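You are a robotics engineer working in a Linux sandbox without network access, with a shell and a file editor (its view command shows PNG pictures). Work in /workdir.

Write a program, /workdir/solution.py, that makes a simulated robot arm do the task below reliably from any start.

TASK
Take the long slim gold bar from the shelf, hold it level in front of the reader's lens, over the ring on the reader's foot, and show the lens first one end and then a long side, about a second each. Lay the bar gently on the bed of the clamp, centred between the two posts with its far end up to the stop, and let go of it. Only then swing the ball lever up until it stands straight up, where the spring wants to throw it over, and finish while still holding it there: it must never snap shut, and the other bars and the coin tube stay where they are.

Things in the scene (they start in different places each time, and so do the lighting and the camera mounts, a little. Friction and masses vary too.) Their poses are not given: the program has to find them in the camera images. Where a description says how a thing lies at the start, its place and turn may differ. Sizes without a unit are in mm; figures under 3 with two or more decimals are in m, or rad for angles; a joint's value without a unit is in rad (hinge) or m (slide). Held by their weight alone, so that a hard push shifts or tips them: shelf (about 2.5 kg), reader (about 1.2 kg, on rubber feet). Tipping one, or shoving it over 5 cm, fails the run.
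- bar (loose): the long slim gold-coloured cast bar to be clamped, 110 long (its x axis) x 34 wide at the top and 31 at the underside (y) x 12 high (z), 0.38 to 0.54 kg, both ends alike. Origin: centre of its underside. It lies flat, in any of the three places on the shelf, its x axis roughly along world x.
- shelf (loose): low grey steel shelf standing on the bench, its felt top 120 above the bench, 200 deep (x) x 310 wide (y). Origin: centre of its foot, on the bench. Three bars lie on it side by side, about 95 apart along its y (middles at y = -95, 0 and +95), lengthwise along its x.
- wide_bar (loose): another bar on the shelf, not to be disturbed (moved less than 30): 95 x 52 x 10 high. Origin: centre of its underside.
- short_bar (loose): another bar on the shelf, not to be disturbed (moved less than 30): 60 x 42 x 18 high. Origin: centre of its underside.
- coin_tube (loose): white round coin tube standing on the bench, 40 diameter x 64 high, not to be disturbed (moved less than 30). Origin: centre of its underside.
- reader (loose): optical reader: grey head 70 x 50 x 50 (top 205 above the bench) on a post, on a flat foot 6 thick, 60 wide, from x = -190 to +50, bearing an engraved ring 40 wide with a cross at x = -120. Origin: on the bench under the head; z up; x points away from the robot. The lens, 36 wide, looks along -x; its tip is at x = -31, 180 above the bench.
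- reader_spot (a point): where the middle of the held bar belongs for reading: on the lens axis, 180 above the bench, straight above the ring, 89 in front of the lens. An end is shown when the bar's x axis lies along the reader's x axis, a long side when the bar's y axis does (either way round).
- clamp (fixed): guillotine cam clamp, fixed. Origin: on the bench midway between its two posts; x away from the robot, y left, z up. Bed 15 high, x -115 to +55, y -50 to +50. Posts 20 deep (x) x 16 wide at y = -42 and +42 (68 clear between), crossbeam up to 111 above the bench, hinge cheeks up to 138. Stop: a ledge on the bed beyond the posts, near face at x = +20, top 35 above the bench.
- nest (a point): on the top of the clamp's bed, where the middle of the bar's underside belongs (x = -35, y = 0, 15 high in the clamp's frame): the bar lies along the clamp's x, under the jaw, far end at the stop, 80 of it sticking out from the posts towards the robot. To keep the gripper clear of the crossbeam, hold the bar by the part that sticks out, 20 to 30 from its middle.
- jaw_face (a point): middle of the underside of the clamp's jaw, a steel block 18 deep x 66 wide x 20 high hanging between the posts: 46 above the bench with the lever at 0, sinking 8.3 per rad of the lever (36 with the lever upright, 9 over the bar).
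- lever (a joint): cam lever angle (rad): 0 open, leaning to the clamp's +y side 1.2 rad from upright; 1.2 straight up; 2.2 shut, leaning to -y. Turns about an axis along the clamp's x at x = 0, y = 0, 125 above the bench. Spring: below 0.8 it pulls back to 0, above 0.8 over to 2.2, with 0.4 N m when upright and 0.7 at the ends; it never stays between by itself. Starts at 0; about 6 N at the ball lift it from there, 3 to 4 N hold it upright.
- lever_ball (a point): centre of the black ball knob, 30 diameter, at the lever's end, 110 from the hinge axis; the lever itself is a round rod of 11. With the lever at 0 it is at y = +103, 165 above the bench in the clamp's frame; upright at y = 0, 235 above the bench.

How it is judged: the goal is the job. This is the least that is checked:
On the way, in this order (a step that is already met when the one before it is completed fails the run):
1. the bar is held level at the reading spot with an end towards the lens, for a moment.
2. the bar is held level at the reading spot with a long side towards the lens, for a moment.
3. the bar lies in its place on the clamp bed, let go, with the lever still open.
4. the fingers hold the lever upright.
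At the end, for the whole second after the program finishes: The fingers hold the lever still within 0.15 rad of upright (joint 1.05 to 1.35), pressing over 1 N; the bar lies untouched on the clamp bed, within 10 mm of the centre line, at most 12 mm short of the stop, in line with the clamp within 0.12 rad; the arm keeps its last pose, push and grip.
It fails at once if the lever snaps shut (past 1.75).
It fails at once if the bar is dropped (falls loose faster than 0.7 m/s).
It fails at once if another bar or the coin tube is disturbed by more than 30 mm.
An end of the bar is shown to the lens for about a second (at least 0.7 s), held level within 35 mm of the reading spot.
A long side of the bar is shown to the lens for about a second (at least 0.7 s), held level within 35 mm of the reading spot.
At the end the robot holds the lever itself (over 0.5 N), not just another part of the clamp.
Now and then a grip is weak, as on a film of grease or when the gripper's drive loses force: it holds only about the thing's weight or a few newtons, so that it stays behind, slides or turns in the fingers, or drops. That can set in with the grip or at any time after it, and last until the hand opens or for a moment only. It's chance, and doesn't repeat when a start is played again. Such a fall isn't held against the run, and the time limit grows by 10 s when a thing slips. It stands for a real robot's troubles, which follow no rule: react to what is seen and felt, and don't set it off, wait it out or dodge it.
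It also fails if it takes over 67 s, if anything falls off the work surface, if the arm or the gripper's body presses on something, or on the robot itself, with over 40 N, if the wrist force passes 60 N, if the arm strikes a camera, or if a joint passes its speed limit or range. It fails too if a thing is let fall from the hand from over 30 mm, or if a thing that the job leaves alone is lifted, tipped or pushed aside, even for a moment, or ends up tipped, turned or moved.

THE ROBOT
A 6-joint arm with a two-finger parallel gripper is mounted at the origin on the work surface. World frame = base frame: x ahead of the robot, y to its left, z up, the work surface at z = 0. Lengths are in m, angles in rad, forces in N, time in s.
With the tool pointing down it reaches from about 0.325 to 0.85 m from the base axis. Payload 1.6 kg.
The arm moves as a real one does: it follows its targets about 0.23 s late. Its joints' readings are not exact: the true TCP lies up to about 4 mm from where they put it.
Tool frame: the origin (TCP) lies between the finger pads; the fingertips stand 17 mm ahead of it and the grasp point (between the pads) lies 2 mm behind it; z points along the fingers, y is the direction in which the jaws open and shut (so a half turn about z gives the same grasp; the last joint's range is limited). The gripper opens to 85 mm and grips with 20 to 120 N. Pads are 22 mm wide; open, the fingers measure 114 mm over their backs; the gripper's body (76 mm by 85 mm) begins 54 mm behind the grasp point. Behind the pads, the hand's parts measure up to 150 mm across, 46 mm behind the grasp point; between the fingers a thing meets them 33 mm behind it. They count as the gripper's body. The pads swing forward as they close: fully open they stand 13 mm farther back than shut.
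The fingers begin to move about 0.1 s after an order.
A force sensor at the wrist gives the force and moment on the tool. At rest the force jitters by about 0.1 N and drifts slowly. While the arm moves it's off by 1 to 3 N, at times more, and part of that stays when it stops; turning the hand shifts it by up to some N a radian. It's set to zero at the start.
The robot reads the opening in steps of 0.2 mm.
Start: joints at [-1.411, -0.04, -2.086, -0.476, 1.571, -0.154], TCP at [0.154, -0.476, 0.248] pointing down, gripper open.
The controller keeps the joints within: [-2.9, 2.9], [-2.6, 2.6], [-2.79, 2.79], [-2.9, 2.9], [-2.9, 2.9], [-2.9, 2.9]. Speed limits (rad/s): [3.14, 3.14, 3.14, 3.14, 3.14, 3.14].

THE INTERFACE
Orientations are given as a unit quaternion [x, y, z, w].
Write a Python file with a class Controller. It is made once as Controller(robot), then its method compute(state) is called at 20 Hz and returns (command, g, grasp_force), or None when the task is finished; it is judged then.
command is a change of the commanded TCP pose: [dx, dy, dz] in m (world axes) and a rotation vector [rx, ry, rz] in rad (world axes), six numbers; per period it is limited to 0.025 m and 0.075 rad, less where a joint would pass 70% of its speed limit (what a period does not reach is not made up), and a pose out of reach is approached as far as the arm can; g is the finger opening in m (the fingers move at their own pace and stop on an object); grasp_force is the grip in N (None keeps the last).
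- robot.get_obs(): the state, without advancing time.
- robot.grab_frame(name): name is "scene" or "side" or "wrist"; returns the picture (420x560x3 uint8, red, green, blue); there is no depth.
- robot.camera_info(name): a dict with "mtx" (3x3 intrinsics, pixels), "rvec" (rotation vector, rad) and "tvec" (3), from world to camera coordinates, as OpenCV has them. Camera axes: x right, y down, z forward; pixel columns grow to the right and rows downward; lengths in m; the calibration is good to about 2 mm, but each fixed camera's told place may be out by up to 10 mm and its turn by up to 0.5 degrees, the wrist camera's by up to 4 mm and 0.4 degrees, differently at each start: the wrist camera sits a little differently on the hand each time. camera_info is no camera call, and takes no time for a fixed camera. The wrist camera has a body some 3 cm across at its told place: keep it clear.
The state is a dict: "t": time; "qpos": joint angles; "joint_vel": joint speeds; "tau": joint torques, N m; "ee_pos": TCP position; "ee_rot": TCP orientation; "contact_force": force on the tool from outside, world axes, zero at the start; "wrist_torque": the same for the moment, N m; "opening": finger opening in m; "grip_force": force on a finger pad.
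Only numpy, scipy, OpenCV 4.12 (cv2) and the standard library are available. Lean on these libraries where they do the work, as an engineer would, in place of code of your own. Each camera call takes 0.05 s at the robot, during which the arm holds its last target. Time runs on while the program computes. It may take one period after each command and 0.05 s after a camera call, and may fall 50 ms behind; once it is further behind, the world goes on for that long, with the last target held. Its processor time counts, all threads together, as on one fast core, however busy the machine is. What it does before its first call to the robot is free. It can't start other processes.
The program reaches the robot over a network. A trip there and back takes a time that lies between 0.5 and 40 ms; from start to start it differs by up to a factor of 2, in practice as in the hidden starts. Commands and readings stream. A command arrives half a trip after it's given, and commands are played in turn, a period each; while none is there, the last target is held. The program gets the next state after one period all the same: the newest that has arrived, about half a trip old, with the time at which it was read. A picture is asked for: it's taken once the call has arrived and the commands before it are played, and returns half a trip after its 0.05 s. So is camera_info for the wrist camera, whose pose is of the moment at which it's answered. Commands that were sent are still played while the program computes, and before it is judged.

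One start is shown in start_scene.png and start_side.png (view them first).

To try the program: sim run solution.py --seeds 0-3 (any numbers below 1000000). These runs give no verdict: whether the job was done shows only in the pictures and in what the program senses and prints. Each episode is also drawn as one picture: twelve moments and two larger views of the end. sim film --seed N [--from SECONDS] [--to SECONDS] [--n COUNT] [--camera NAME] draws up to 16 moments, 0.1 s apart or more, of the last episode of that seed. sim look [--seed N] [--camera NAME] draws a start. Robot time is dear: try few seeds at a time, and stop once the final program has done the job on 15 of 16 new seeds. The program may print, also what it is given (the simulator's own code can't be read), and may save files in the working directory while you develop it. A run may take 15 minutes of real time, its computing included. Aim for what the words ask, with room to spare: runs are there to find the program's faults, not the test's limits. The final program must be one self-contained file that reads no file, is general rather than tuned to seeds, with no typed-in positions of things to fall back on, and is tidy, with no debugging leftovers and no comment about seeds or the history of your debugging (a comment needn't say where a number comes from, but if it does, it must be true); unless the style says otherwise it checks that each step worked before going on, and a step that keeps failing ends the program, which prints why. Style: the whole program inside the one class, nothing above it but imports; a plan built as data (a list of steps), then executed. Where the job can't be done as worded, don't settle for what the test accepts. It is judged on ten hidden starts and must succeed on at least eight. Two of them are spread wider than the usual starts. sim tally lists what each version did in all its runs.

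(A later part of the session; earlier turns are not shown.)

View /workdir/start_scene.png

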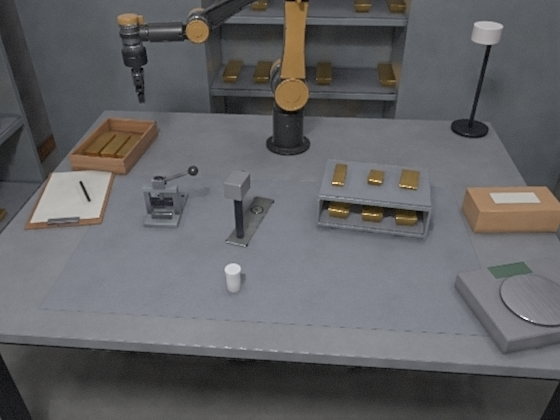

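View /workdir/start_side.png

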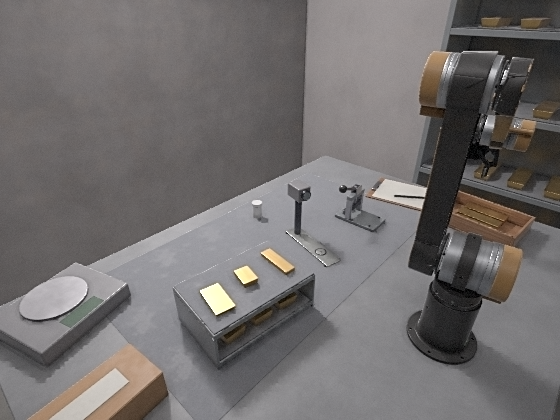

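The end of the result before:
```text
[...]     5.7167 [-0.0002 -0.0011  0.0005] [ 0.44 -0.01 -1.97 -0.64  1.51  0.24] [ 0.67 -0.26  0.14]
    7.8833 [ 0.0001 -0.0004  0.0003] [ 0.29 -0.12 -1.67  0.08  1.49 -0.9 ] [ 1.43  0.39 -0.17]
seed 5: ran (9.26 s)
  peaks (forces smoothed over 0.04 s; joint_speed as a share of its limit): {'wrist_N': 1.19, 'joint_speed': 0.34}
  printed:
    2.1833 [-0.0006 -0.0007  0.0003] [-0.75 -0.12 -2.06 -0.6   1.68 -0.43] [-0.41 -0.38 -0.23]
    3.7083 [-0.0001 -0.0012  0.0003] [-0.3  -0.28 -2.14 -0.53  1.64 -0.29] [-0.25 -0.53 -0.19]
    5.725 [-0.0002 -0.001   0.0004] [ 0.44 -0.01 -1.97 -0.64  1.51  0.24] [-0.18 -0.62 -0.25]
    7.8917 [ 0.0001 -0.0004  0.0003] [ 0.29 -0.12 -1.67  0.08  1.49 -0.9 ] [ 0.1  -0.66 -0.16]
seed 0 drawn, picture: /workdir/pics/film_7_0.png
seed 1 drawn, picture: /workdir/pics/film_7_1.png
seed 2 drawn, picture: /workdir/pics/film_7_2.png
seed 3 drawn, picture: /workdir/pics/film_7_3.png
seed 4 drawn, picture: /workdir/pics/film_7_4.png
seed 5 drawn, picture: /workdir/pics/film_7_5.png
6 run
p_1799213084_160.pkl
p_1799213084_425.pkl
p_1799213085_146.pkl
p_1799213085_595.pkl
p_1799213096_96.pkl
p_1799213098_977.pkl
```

```bash
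cd /workdir; python3 -c "
import cv2,numpy as np,pickle,glob
F=sorted(glob.glob('d/p_*'))
rows=[]
for f in F:
    log,fr=pickle.load(open(f,'rb'))
    rows.append(np.hstack([x[1][:,:,::-1] for x in fr[3:]]))
cv2.imwrite('m.png',np.vstack(rows[:3]));cv2.imwrite('m2.png',np.vstack(rows[3:]))
"
```

View /workdir/m.png

View /workdir/m2.png

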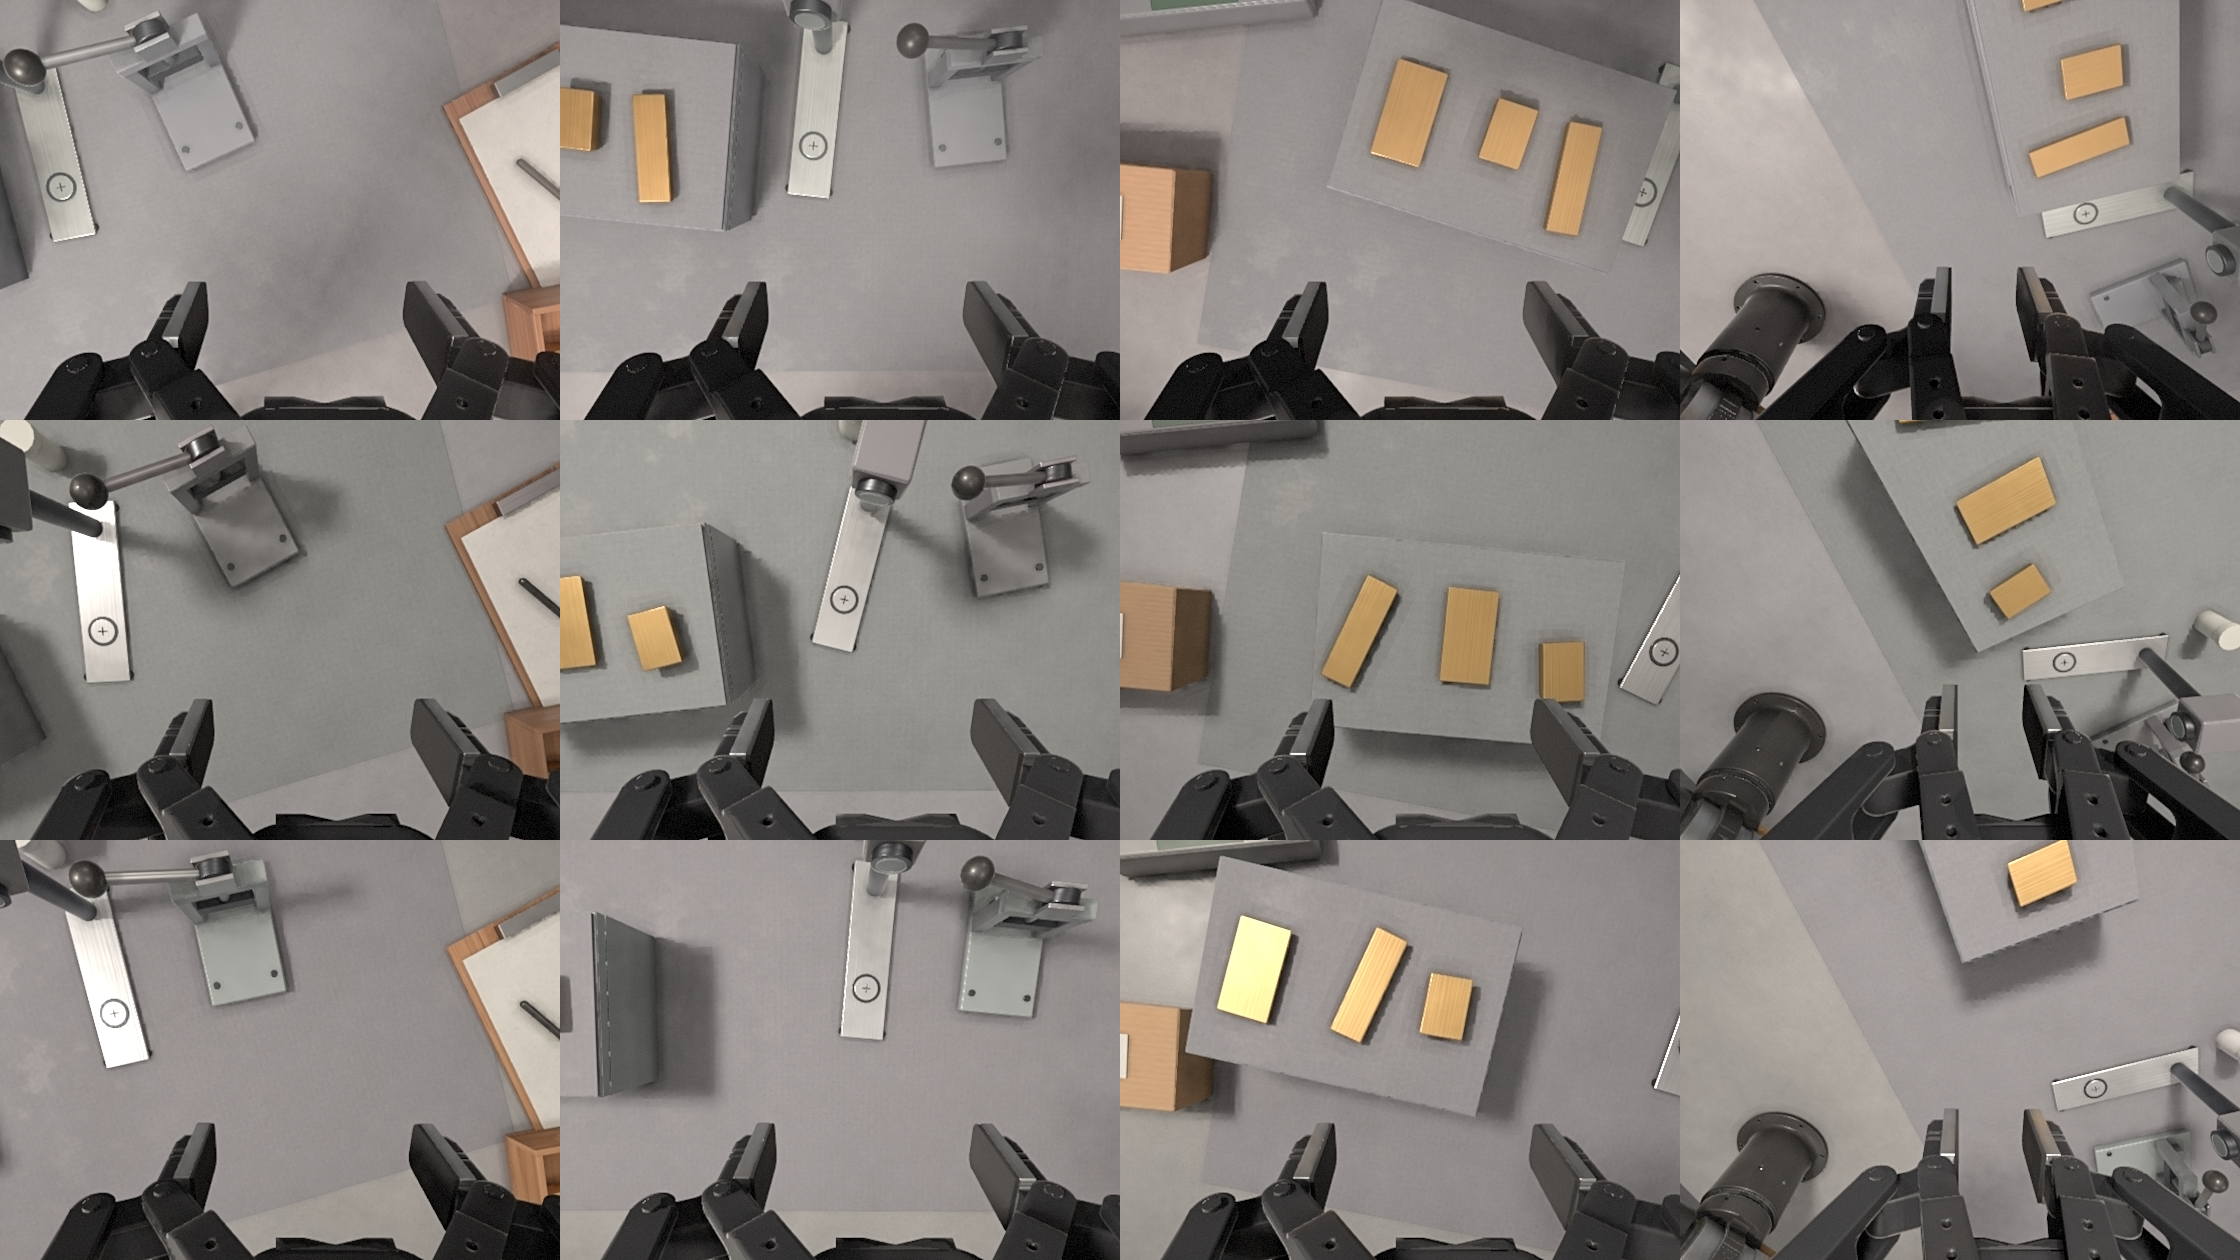

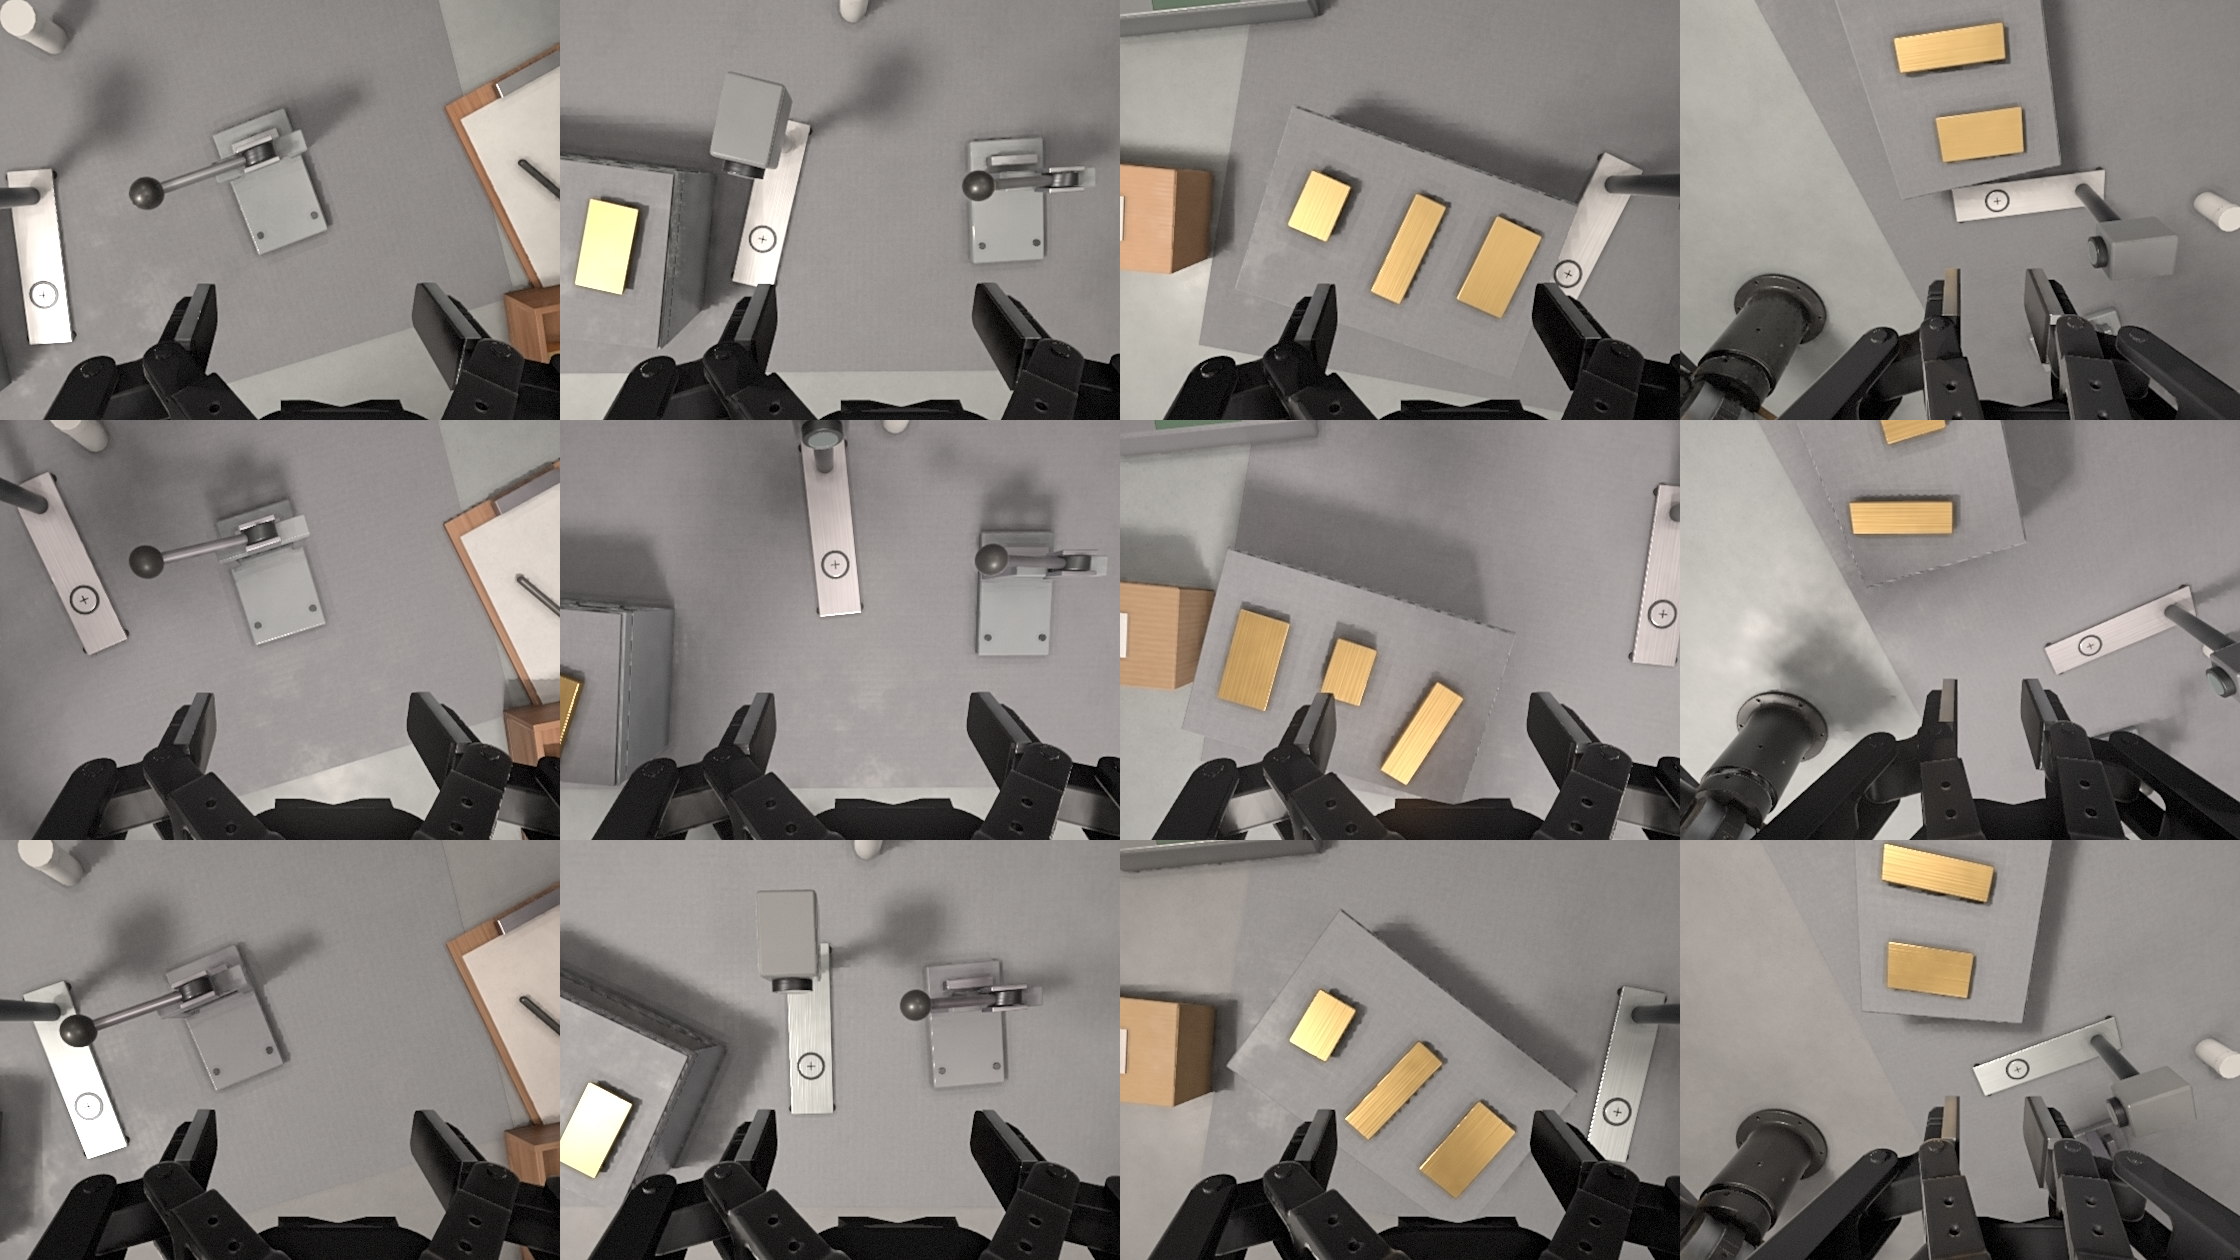

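```bash
cd /workdir; cat > a1.py <<'E'
import cv2,numpy as np,pickle,glob
from scipy.spatial.transform import Rotation as R
from scipy.optimize import least_squares
np.set_printoptions(precision=4,suppress=True,linewidth=150)
F=sorted(glob.glob('d/p_*'))
for f in F:
    log,fr=pickle.load(open(f,'rb'))
    for n,im,c,st in fr[2:5]:
        Rc=R.from_rotvec(np.ravel(c['rvec'])).as_matrix(); p=-Rc.T@np.ravel(c['tvec'])
        Rt=R.from_quat(st['ee_rot']).as_matrix()
        print(Rt.T@(p-st['ee_pos']),R.from_matrix(Rt.T@Rc.T).as_rotvec(),c['mtx'][0,0],c['mtx'][:2,2])
    print()
log,fr=pickle.load(open(F[0],'rb'))
Q=np.array([s['qpos'] for s in log]);P=np.array([s['ee_pos'] for s in log]);O=R.from_quat([s['ee_rot'] for s in log])
print(Q[::20],P[::20])
print([ (round(s['t'],2),round(s['opening'],4)) for s in log[112:140]])
ims=[]
for f in F:
    log,fr=pickle.load(open(f,'rb'))
    ims.append(cv2.resize(fr[3][1][0:280,0:340,::-1],None,fx=2,fy=2,interpolation=cv2.INTER_CUBIC))
cv2.imwrite('m.png',np.vstack([np.hstack(ims[:3]),np.hstack(ims[3:])]))
E
python3 a1.py
```

View /workdir/m.png

View /workdir/pics/film_7_1.png

```text
[ 0.0846 -0.0132 -0.1248] [-0.2615 -0.2605  1.5552] 345.0954424809967 [279.1876 208.9535]
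[ 0.0846 -0.0133 -0.1248] [-0.2616 -0.2605  1.5552] 345.0954424809967 [279.1876 208.9535]
[ 0.0846 -0.0133 -0.1247] [-0.2616 -0.2605  1.5552] 345.0954424809967 [279.1876 208.9535]

[ 0.0846 -0.0133 -0.1247] [-0.2616 -0.2605  1.5552] 345.0954424809967 [279.1876 208.9535]
[ 0.0846 -0.0132 -0.1248] [-0.2615 -0.2605  1.5552] 345.0954424809967 [279.1876 208.9535]
[ 0.0846 -0.0132 -0.1247] [-0.2615 -0.2605  1.5552] 345.0954424809967 [279.1876 208.9535]

[ 0.0846 -0.0133 -0.1247] [-0.2616 -0.2605  1.5552] 345.0954424809967 [279.1876 208.9535]
[ 0.0846 -0.0132 -0.1247] [-0.2616 -0.2606  1.5553] 345.0954424809967 [279.1876 208.9535]
[ 0.0846 -0.0132 -0.1247] [-0.2616 -0.2605  1.5552] 345.0954424809967 [279.1876 208.9535]

[ 0.0846 -0.0133 -0.1248] [-0.2615 -0.2605  1.5552] 345.0954424809967 [279.1876 208.9535]
[ 0.0846 -0.0133 -0.1247] [-0.2616 -0.2606  1.5552] 345.0954424809967 [279.1876 208.9535]
[ 0.0846 -0.0132 -0.1248] [-0.2615 -0.2605  1.5552] 345.0954424809967 [279.1876 208.9535]

[ 0.0846 -0.0133 -0.1248] [-0.2616 -0.2605  1.5552] 345.0954424809967 [279.1876 208.9535]
[ 0.0846 -0.0132 -0.1248] [-0.2615 -0.2605  1.5552] 345.0954424809967 [279.1876 208.9535]
[ 0.0846 -0.0132 -0.1248] [-0.2615 -0.2605  1.5552] 345.0954424809967 [279.1876 208.9535]

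[ 0.0846 -0.0133 -0.1247] [-0.2616 -0.2606  1.5552] 345.0954424809967 [279.1876 208.9535]
[ 0.0846 -0.0132 -0.1248] [-0.2616 -0.2605  1.5553] 345.0954424809967 [279.1876 208.9535]
[ 0.0846 -0.0133 -0.1247] [-0.2616 -0.2605  1.5552] 345.0954424809967 [279.1876 208.9535]

[[-1.4107 -0.0398 -2.0864 -0.4734  1.5711 -0.1538]
 [-1.0688 -0.1738 -2.1478 -0.5196  1.6379 -0.3032]
 [-0.7452 -0.1182 -2.0631 -0.6027  1.6774 -0.4312]
 [-0.3513 -0.2758 -2.1368 -0.5331  1.6505 -0.3102]
 [-0.1943 -0.2862 -2.1489 -0.538   1.6243 -0.2124]
 [ 0.4224 -0.0283 -1.9886 -0.6336  1.5165  0.2212]
 [ 0.4179 -0.0383 -1.9403 -0.5339  1.5315  0.0735]
 [ 0.2989 -0.1218 -1.6919  0.0431  1.5063 -0.835 ]] [[ 0.1544 -0.4751  0.2478]
 [ 0.3093 -0.3757  0.291 ]
 [ 0.4494 -0.2807  0.3303]
 [ 0.4786 -0.0764  0.3493]
 [ 0.4804 -0.0053  0.3481]
 [ 0.4786  0.2869  0.3308]
 [ 0.476   0.2863  0.3392]
 [ 0.4528  0.2058  0.3955]]
[(5.97, 0.0739), (6.03, 0.067), (6.08, 0.0598), (6.12, 0.0524), (6.17, 0.0447), (6.22, 0.037), (6.28, 0.0306), (6.33, 0.0301), (6.38, 0.0301), (6.42, 0.0301), (6.47, 0.0301), (6.53, 0.0301), (6.58, 0.0301), (6.62, 0.0301), (6.67, 0.0301), (6.72, 0.0301), (6.78, 0.0301), (6.83, 0.0301), (6.88, 0.0301), (6.92, 0.0301), (6.97, 0.0301), (7.03, 0.0301), (7.08, 0.0301), (7.12, 0.0301), (7.17, 0.0301), (7.22, 0.0301), (7.28, 0.0301), (7.33, 0.0301)]
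```

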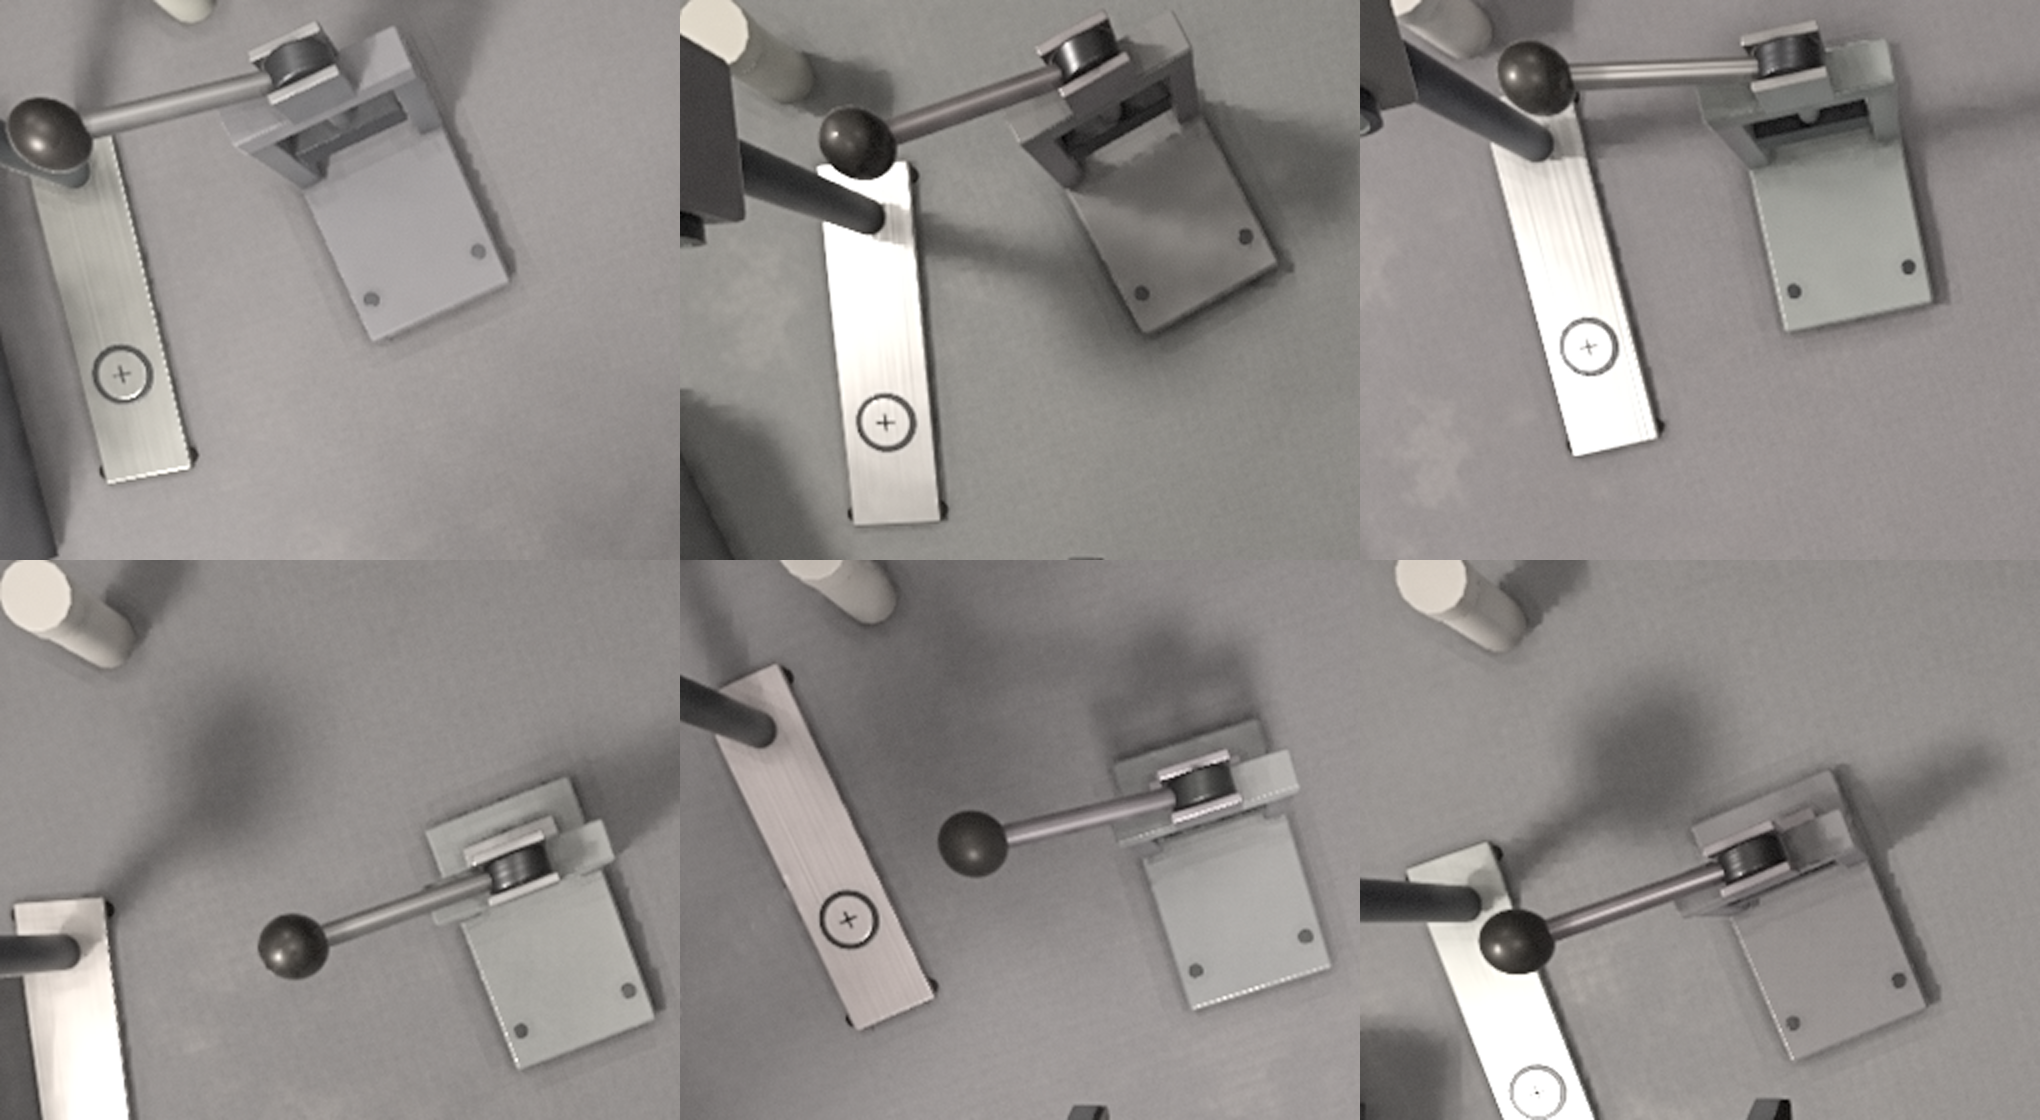

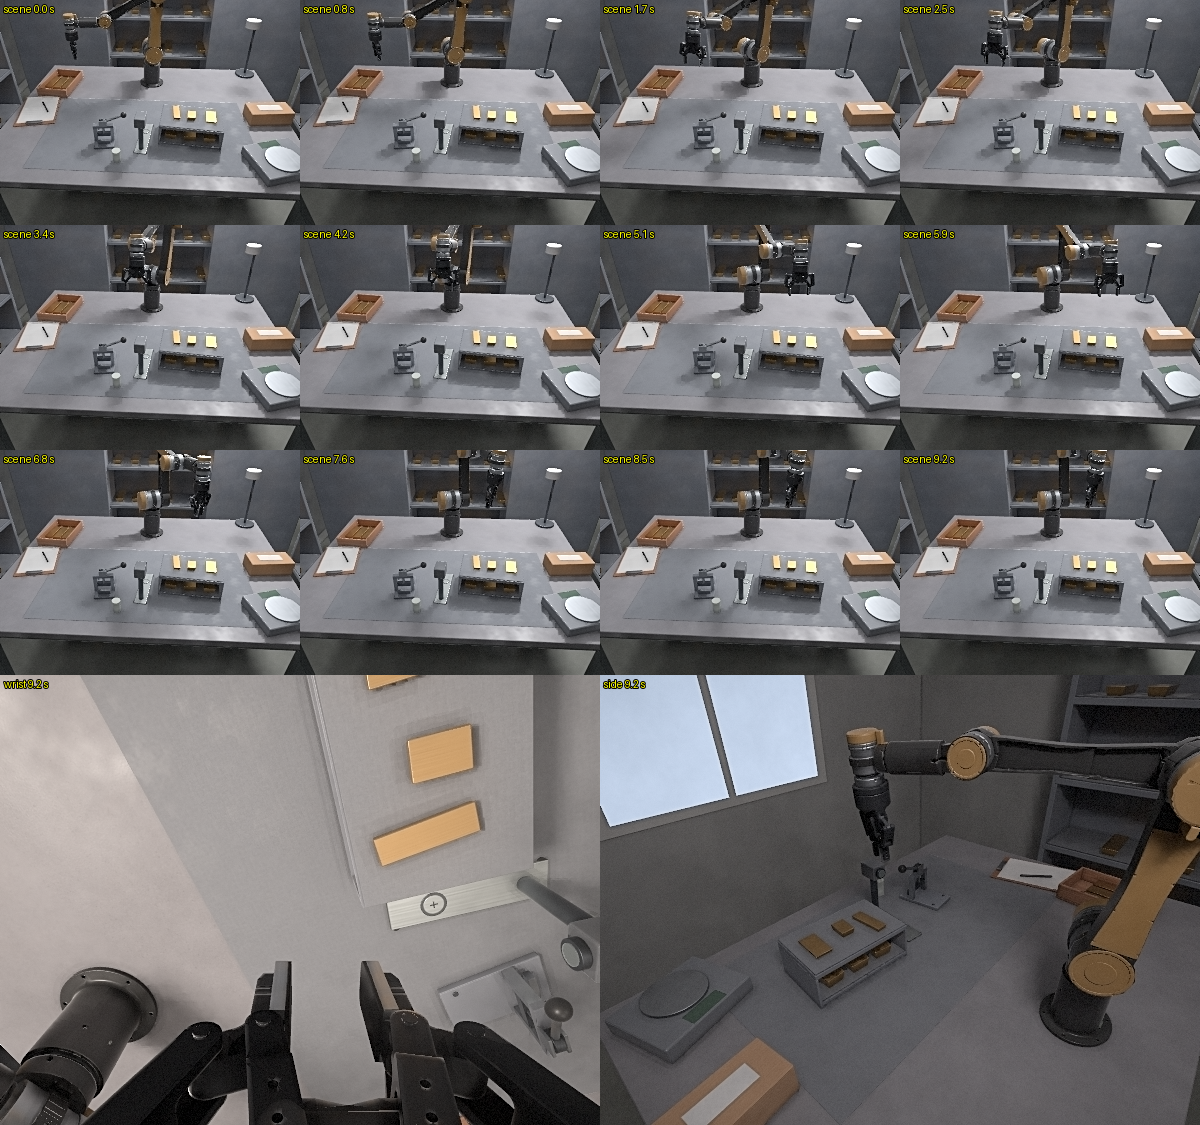

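```bash
cd /workdir; cat > a2.py <<'E'
import cv2,numpy as np,pickle,glob
from scipy.spatial.transform import Rotation as R
from scipy.optimize import least_squares
np.set_printoptions(precision=4,suppress=True,linewidth=150)
F=sorted(glob.glob('d/p_*'))
log,fr=pickle.load(open(F[0],'rb'))
Q=np.array([s['qpos'] for s in log]);P=np.array([s['ee_pos'] for s in log]);O=R.from_quat([s['ee_rot'] for s in log])
def fk(q,x):
    d1,a2,a3,d4,d5,d6,z=x
    a=q[1];b=q[1]+q[2];c=q[1]+q[2]-q[3]
    u=lambda t:np.array([-np.sin(t),0,np.cos(t)])
    return d1*np.array([0,0,1])+a2*u(a)+a3*u(b)+d5*u(c)+np.array([0,d4,0])
for sg in [(1,1,1),(1,1,-1),(-1,1,-1),(1,-1,1),(-1,1,1)]:
  def res(x):
    out=[]
    for q,p,o in zip(Q[::3],P[::3],O[::3]):
        a=sg[0]*q[1];b=a+sg[1]*q[2];c=b+sg[2]*q[3]
        u=lambda t:np.array([-np.sin(t),0,np.cos(t)])
        w=np.array([0,x[3],x[0]])+x[1]*u(a)+x[2]*u(b)+x[4]*u(c)
        out.append(R.from_euler('z',q[0]).apply(w)+x[5]*o.as_matrix()[:,2]-p)
    return np.ravel(out)
  r=least_squares(res,[.2,.4,.4,.1,.1,.25]);print(sg,r.x,np.abs(r.fun).max())
ims=[]
for f in F:
    log,fr=pickle.load(open(f,'rb'))
    im=fr[4][1][:,:,::-1]
    ims.append(cv2.resize(np.hstack([im[265:345,165:235],im[265:345,390:470]]),None,fx=5,fy=5,interpolation=cv2.INTER_NEAREST))
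cv2.imwrite('m.png',np.vstack([np.hstack(ims[:2]),np.hstack(ims[2:4]),np.hstack(ims[4:])]))
n,im,c,st=fr[4]
Rt=R.from_quat(st['ee_rot'])
for z in (0.004,0.017):
  pts=np.array([[.011,-.0427,z],[.011,.0427,z],[-.011,-.0427,z],[-.011,.0427,z]])
  print(cv2.projectPoints(Rt.apply(pts)+st['ee_pos'],c['rvec'],c['tvec'],c['mtx'],None)[0][:,0])
E
python3 a2.py
```

View /workdir/m.png

```text
(1, 1, 1) [ 0.7615  0.1238  0.5781  0.0742 -0.1034  0.3276] 0.12289413933934162
(1, 1, -1) [0.8579 0.0486 0.3559 0.0734 0.1427 0.3702] 0.11874323160549893
(-1, 1, -1) [0.2438 0.3672 0.3435 0.0766 0.2033 0.2051] 9.834882908066334e-11
(1, -1, 1) [ 0.9582 -0.3335 -0.1121  0.0754 -0.4074  0.2695] 0.15993835248787328
(-1, 1, 1) [ 0.184   0.314   0.7023  0.0791 -0.1903  0.0773] 0.030150482410125634
[[209.2829 274.1554]
 [411.5052 274.0722]
 [212.5711 318.0288]
 [405.2936 317.9341]]
[[214.7001 259.8123]
 [401.1982 259.7405]
 [217.508  301.0457]
 [395.8967 300.9635]]
```

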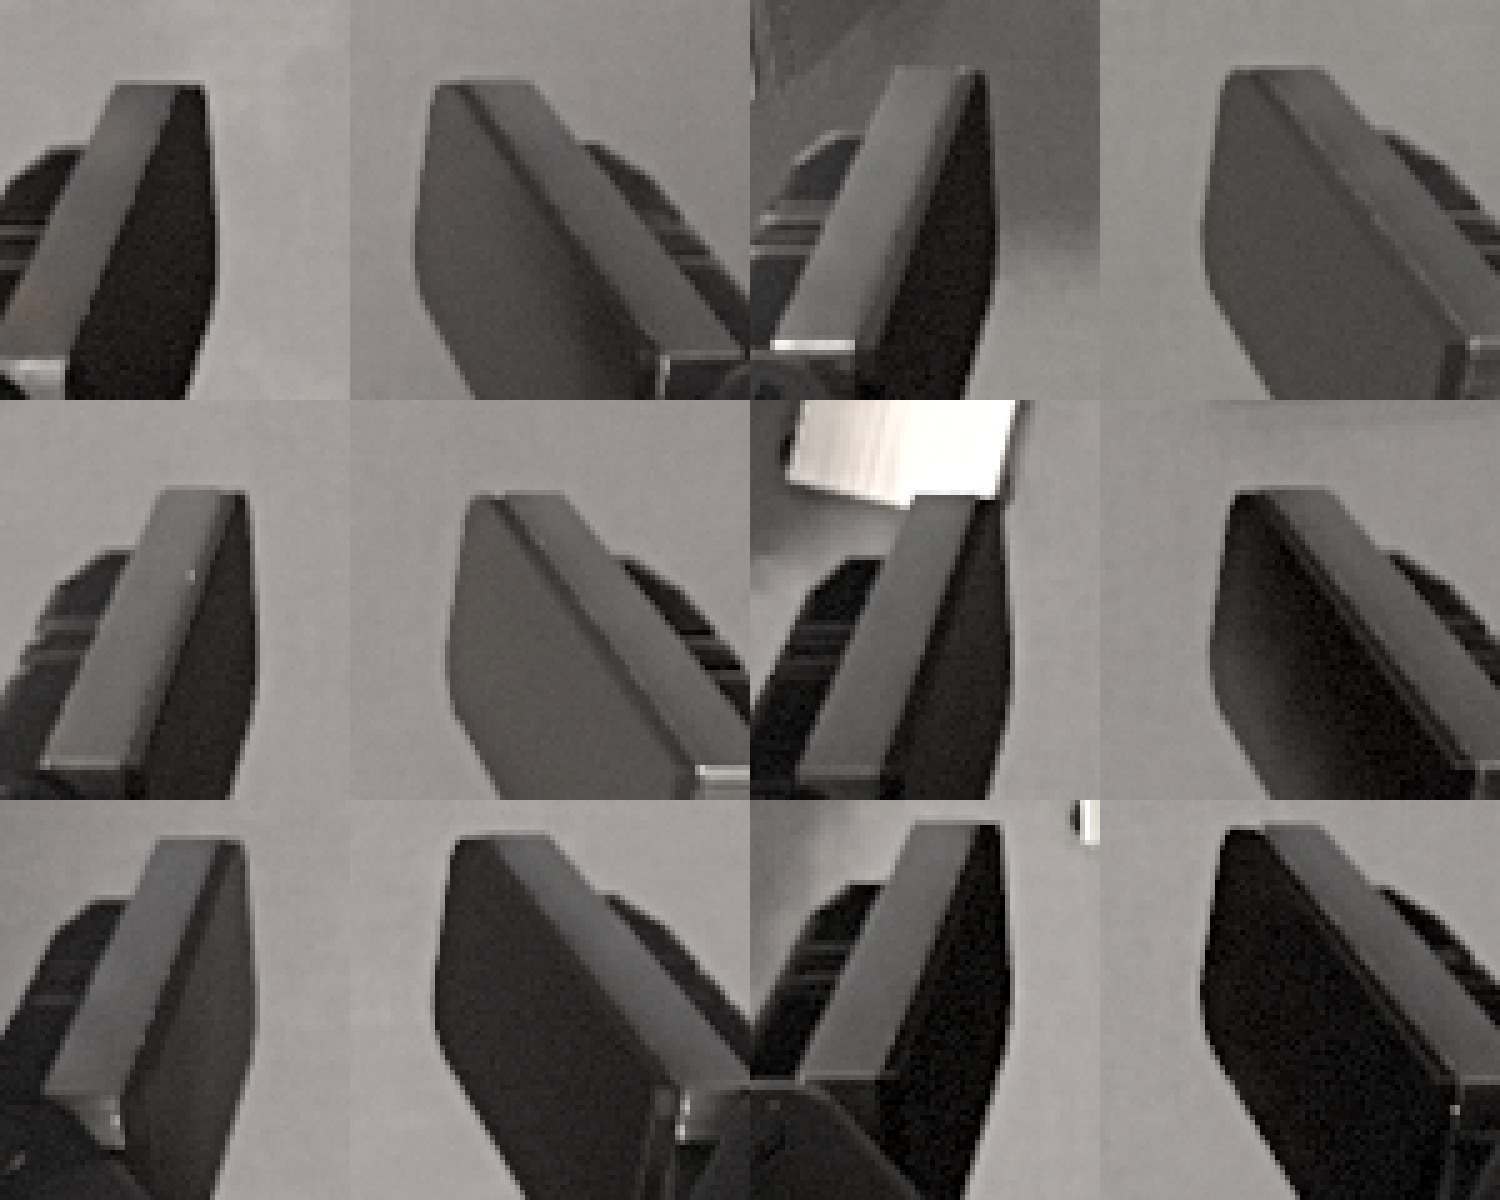

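```bash
cd /workdir; cat > a3.py <<'E'
import cv2,numpy as np,pickle,glob
from scipy.spatial.transform import Rotation as R
np.set_printoptions(precision=4,suppress=True,linewidth=150)
F=sorted(glob.glob('d/p_*'))
def ground(c,uv,z):
    Rc=R.from_rotvec(np.ravel(c['rvec'])).as_matrix(); p=-Rc.T@np.ravel(c['tvec'])
    d=Rc.T@np.linalg.solve(c['mtx'],[*uv,1]); return p+d*(z-p[2])/d[2]
# hand-picked pixels (2x crops): bolts, ball, near bed corners, ring
D=[[(371,299),(478,251),(49,133),(375,339),(509,280),(122,374)],
[(1141,293),(1245,236),(857,143),(1146,333),(1277,263),(885,422)],
[(1794,290),(1908,267),(1536,77),(1787,331),(1932,301),(1589,346)],
[(521,1030),(628,990),(293,946),(520,1068),(653,1018),(88,1150)],
[(1196,971),(1305,936),(973,843),(1193,1008),(1329,965),(848,919)],
[(1792,1023),(1898,980),(1517,941),(1793,1060),(1926,1008),(1537,1092)]]
out=[]
for i,f in enumerate(F):
    log,fr=pickle.load(open(f,'rb')); c=fr[3][2]
    d=(np.array(D[i])-[680*(i%3),560*(i//3)]+.5)/2-.5
    P=[ground(c,u,z) for u,z in zip(d,[.015,.015,.165,.015,.015,.006])]
    y=(P[0]-P[1]+P[3]-P[4]); yaw=np.arctan2(-y[0],y[1]); Rz=R.from_euler('z',yaw)
    o=(P[3]+P[4])/2+Rz.apply([.115,0,-.015])
    print(o,round(yaw,3),'ring',P[5],(Rz.inv().apply(np.array(P)-o)[[0,1,2,3,5],:2]*1000).round(1).ravel())
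    Rc=R.from_rotvec(np.ravel(c['rvec'])).as_matrix()
    for z in (0.015,0.138):
      s=0.0005
      A=np.c_[Rz.apply([0,-s,0]),Rz.apply([-s,0,0]),o+Rz.apply([.07,.08,z])]
      H=c['mtx']@(Rc@A+np.outer(np.ravel(c['tvec']),[0,0,1]))
      out.append(cv2.warpPerspective(fr[3][1][:,:,::-1],H,(320,400),flags=cv2.WARP_INVERSE_MAP|cv2.INTER_CUBIC))
cv2.imwrite('m.png',np.vstack([np.hstack(out[::2]),np.hstack(out[1::2])]))
E
python3 a3.py
```

View /workdir/m.png

```text
[ 0.6722 -0.2079  0.    ] 0.11 ring [ 0.5821 -0.0002  0.006 ] [ -90.2   39.7  -90.   -37.2    1.2  105.9 -114.9   48.2  -66.8  216.3]
[ 0.6605 -0.2573  0.    ] 0.188 ring [ 0.5349 -0.0427  0.006 ] [ -90.4   39.   -90.1  -38.3    0.6  105.2 -114.8   48.6  -83.4  234.3]
[ 0.657 -0.267  0.   ] -0.102 ring [ 0.5784 -0.0753  0.006 ] [ -90.    38.5  -90.2  -37.6   -0.3  104.8 -115.1   48.7  -97.8  182.7]
[ 0.5345 -0.2703  0.    ] 0.06 ring [0.449  0.0737 0.006 ] [ -91.3   37.7  -91.4  -38.5   -1.   103.1 -115.1   47.6  -64.5  348.5]
[ 0.5721 -0.2841  0.    ] 0.007 ring [ 0.5823 -0.0332  0.006 ] [ -92.    37.9  -91.9  -38.    -1.3  101.9 -114.9   47.4   12.1  250.8]
[ 0.5574 -0.2144  0.    ] 0.078 ring [0.4691 0.0012 0.006 ] [ -91.4   38.9  -90.9  -37.6   -2.   104.5 -114.8   47.9  -71.2  221.8]
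```

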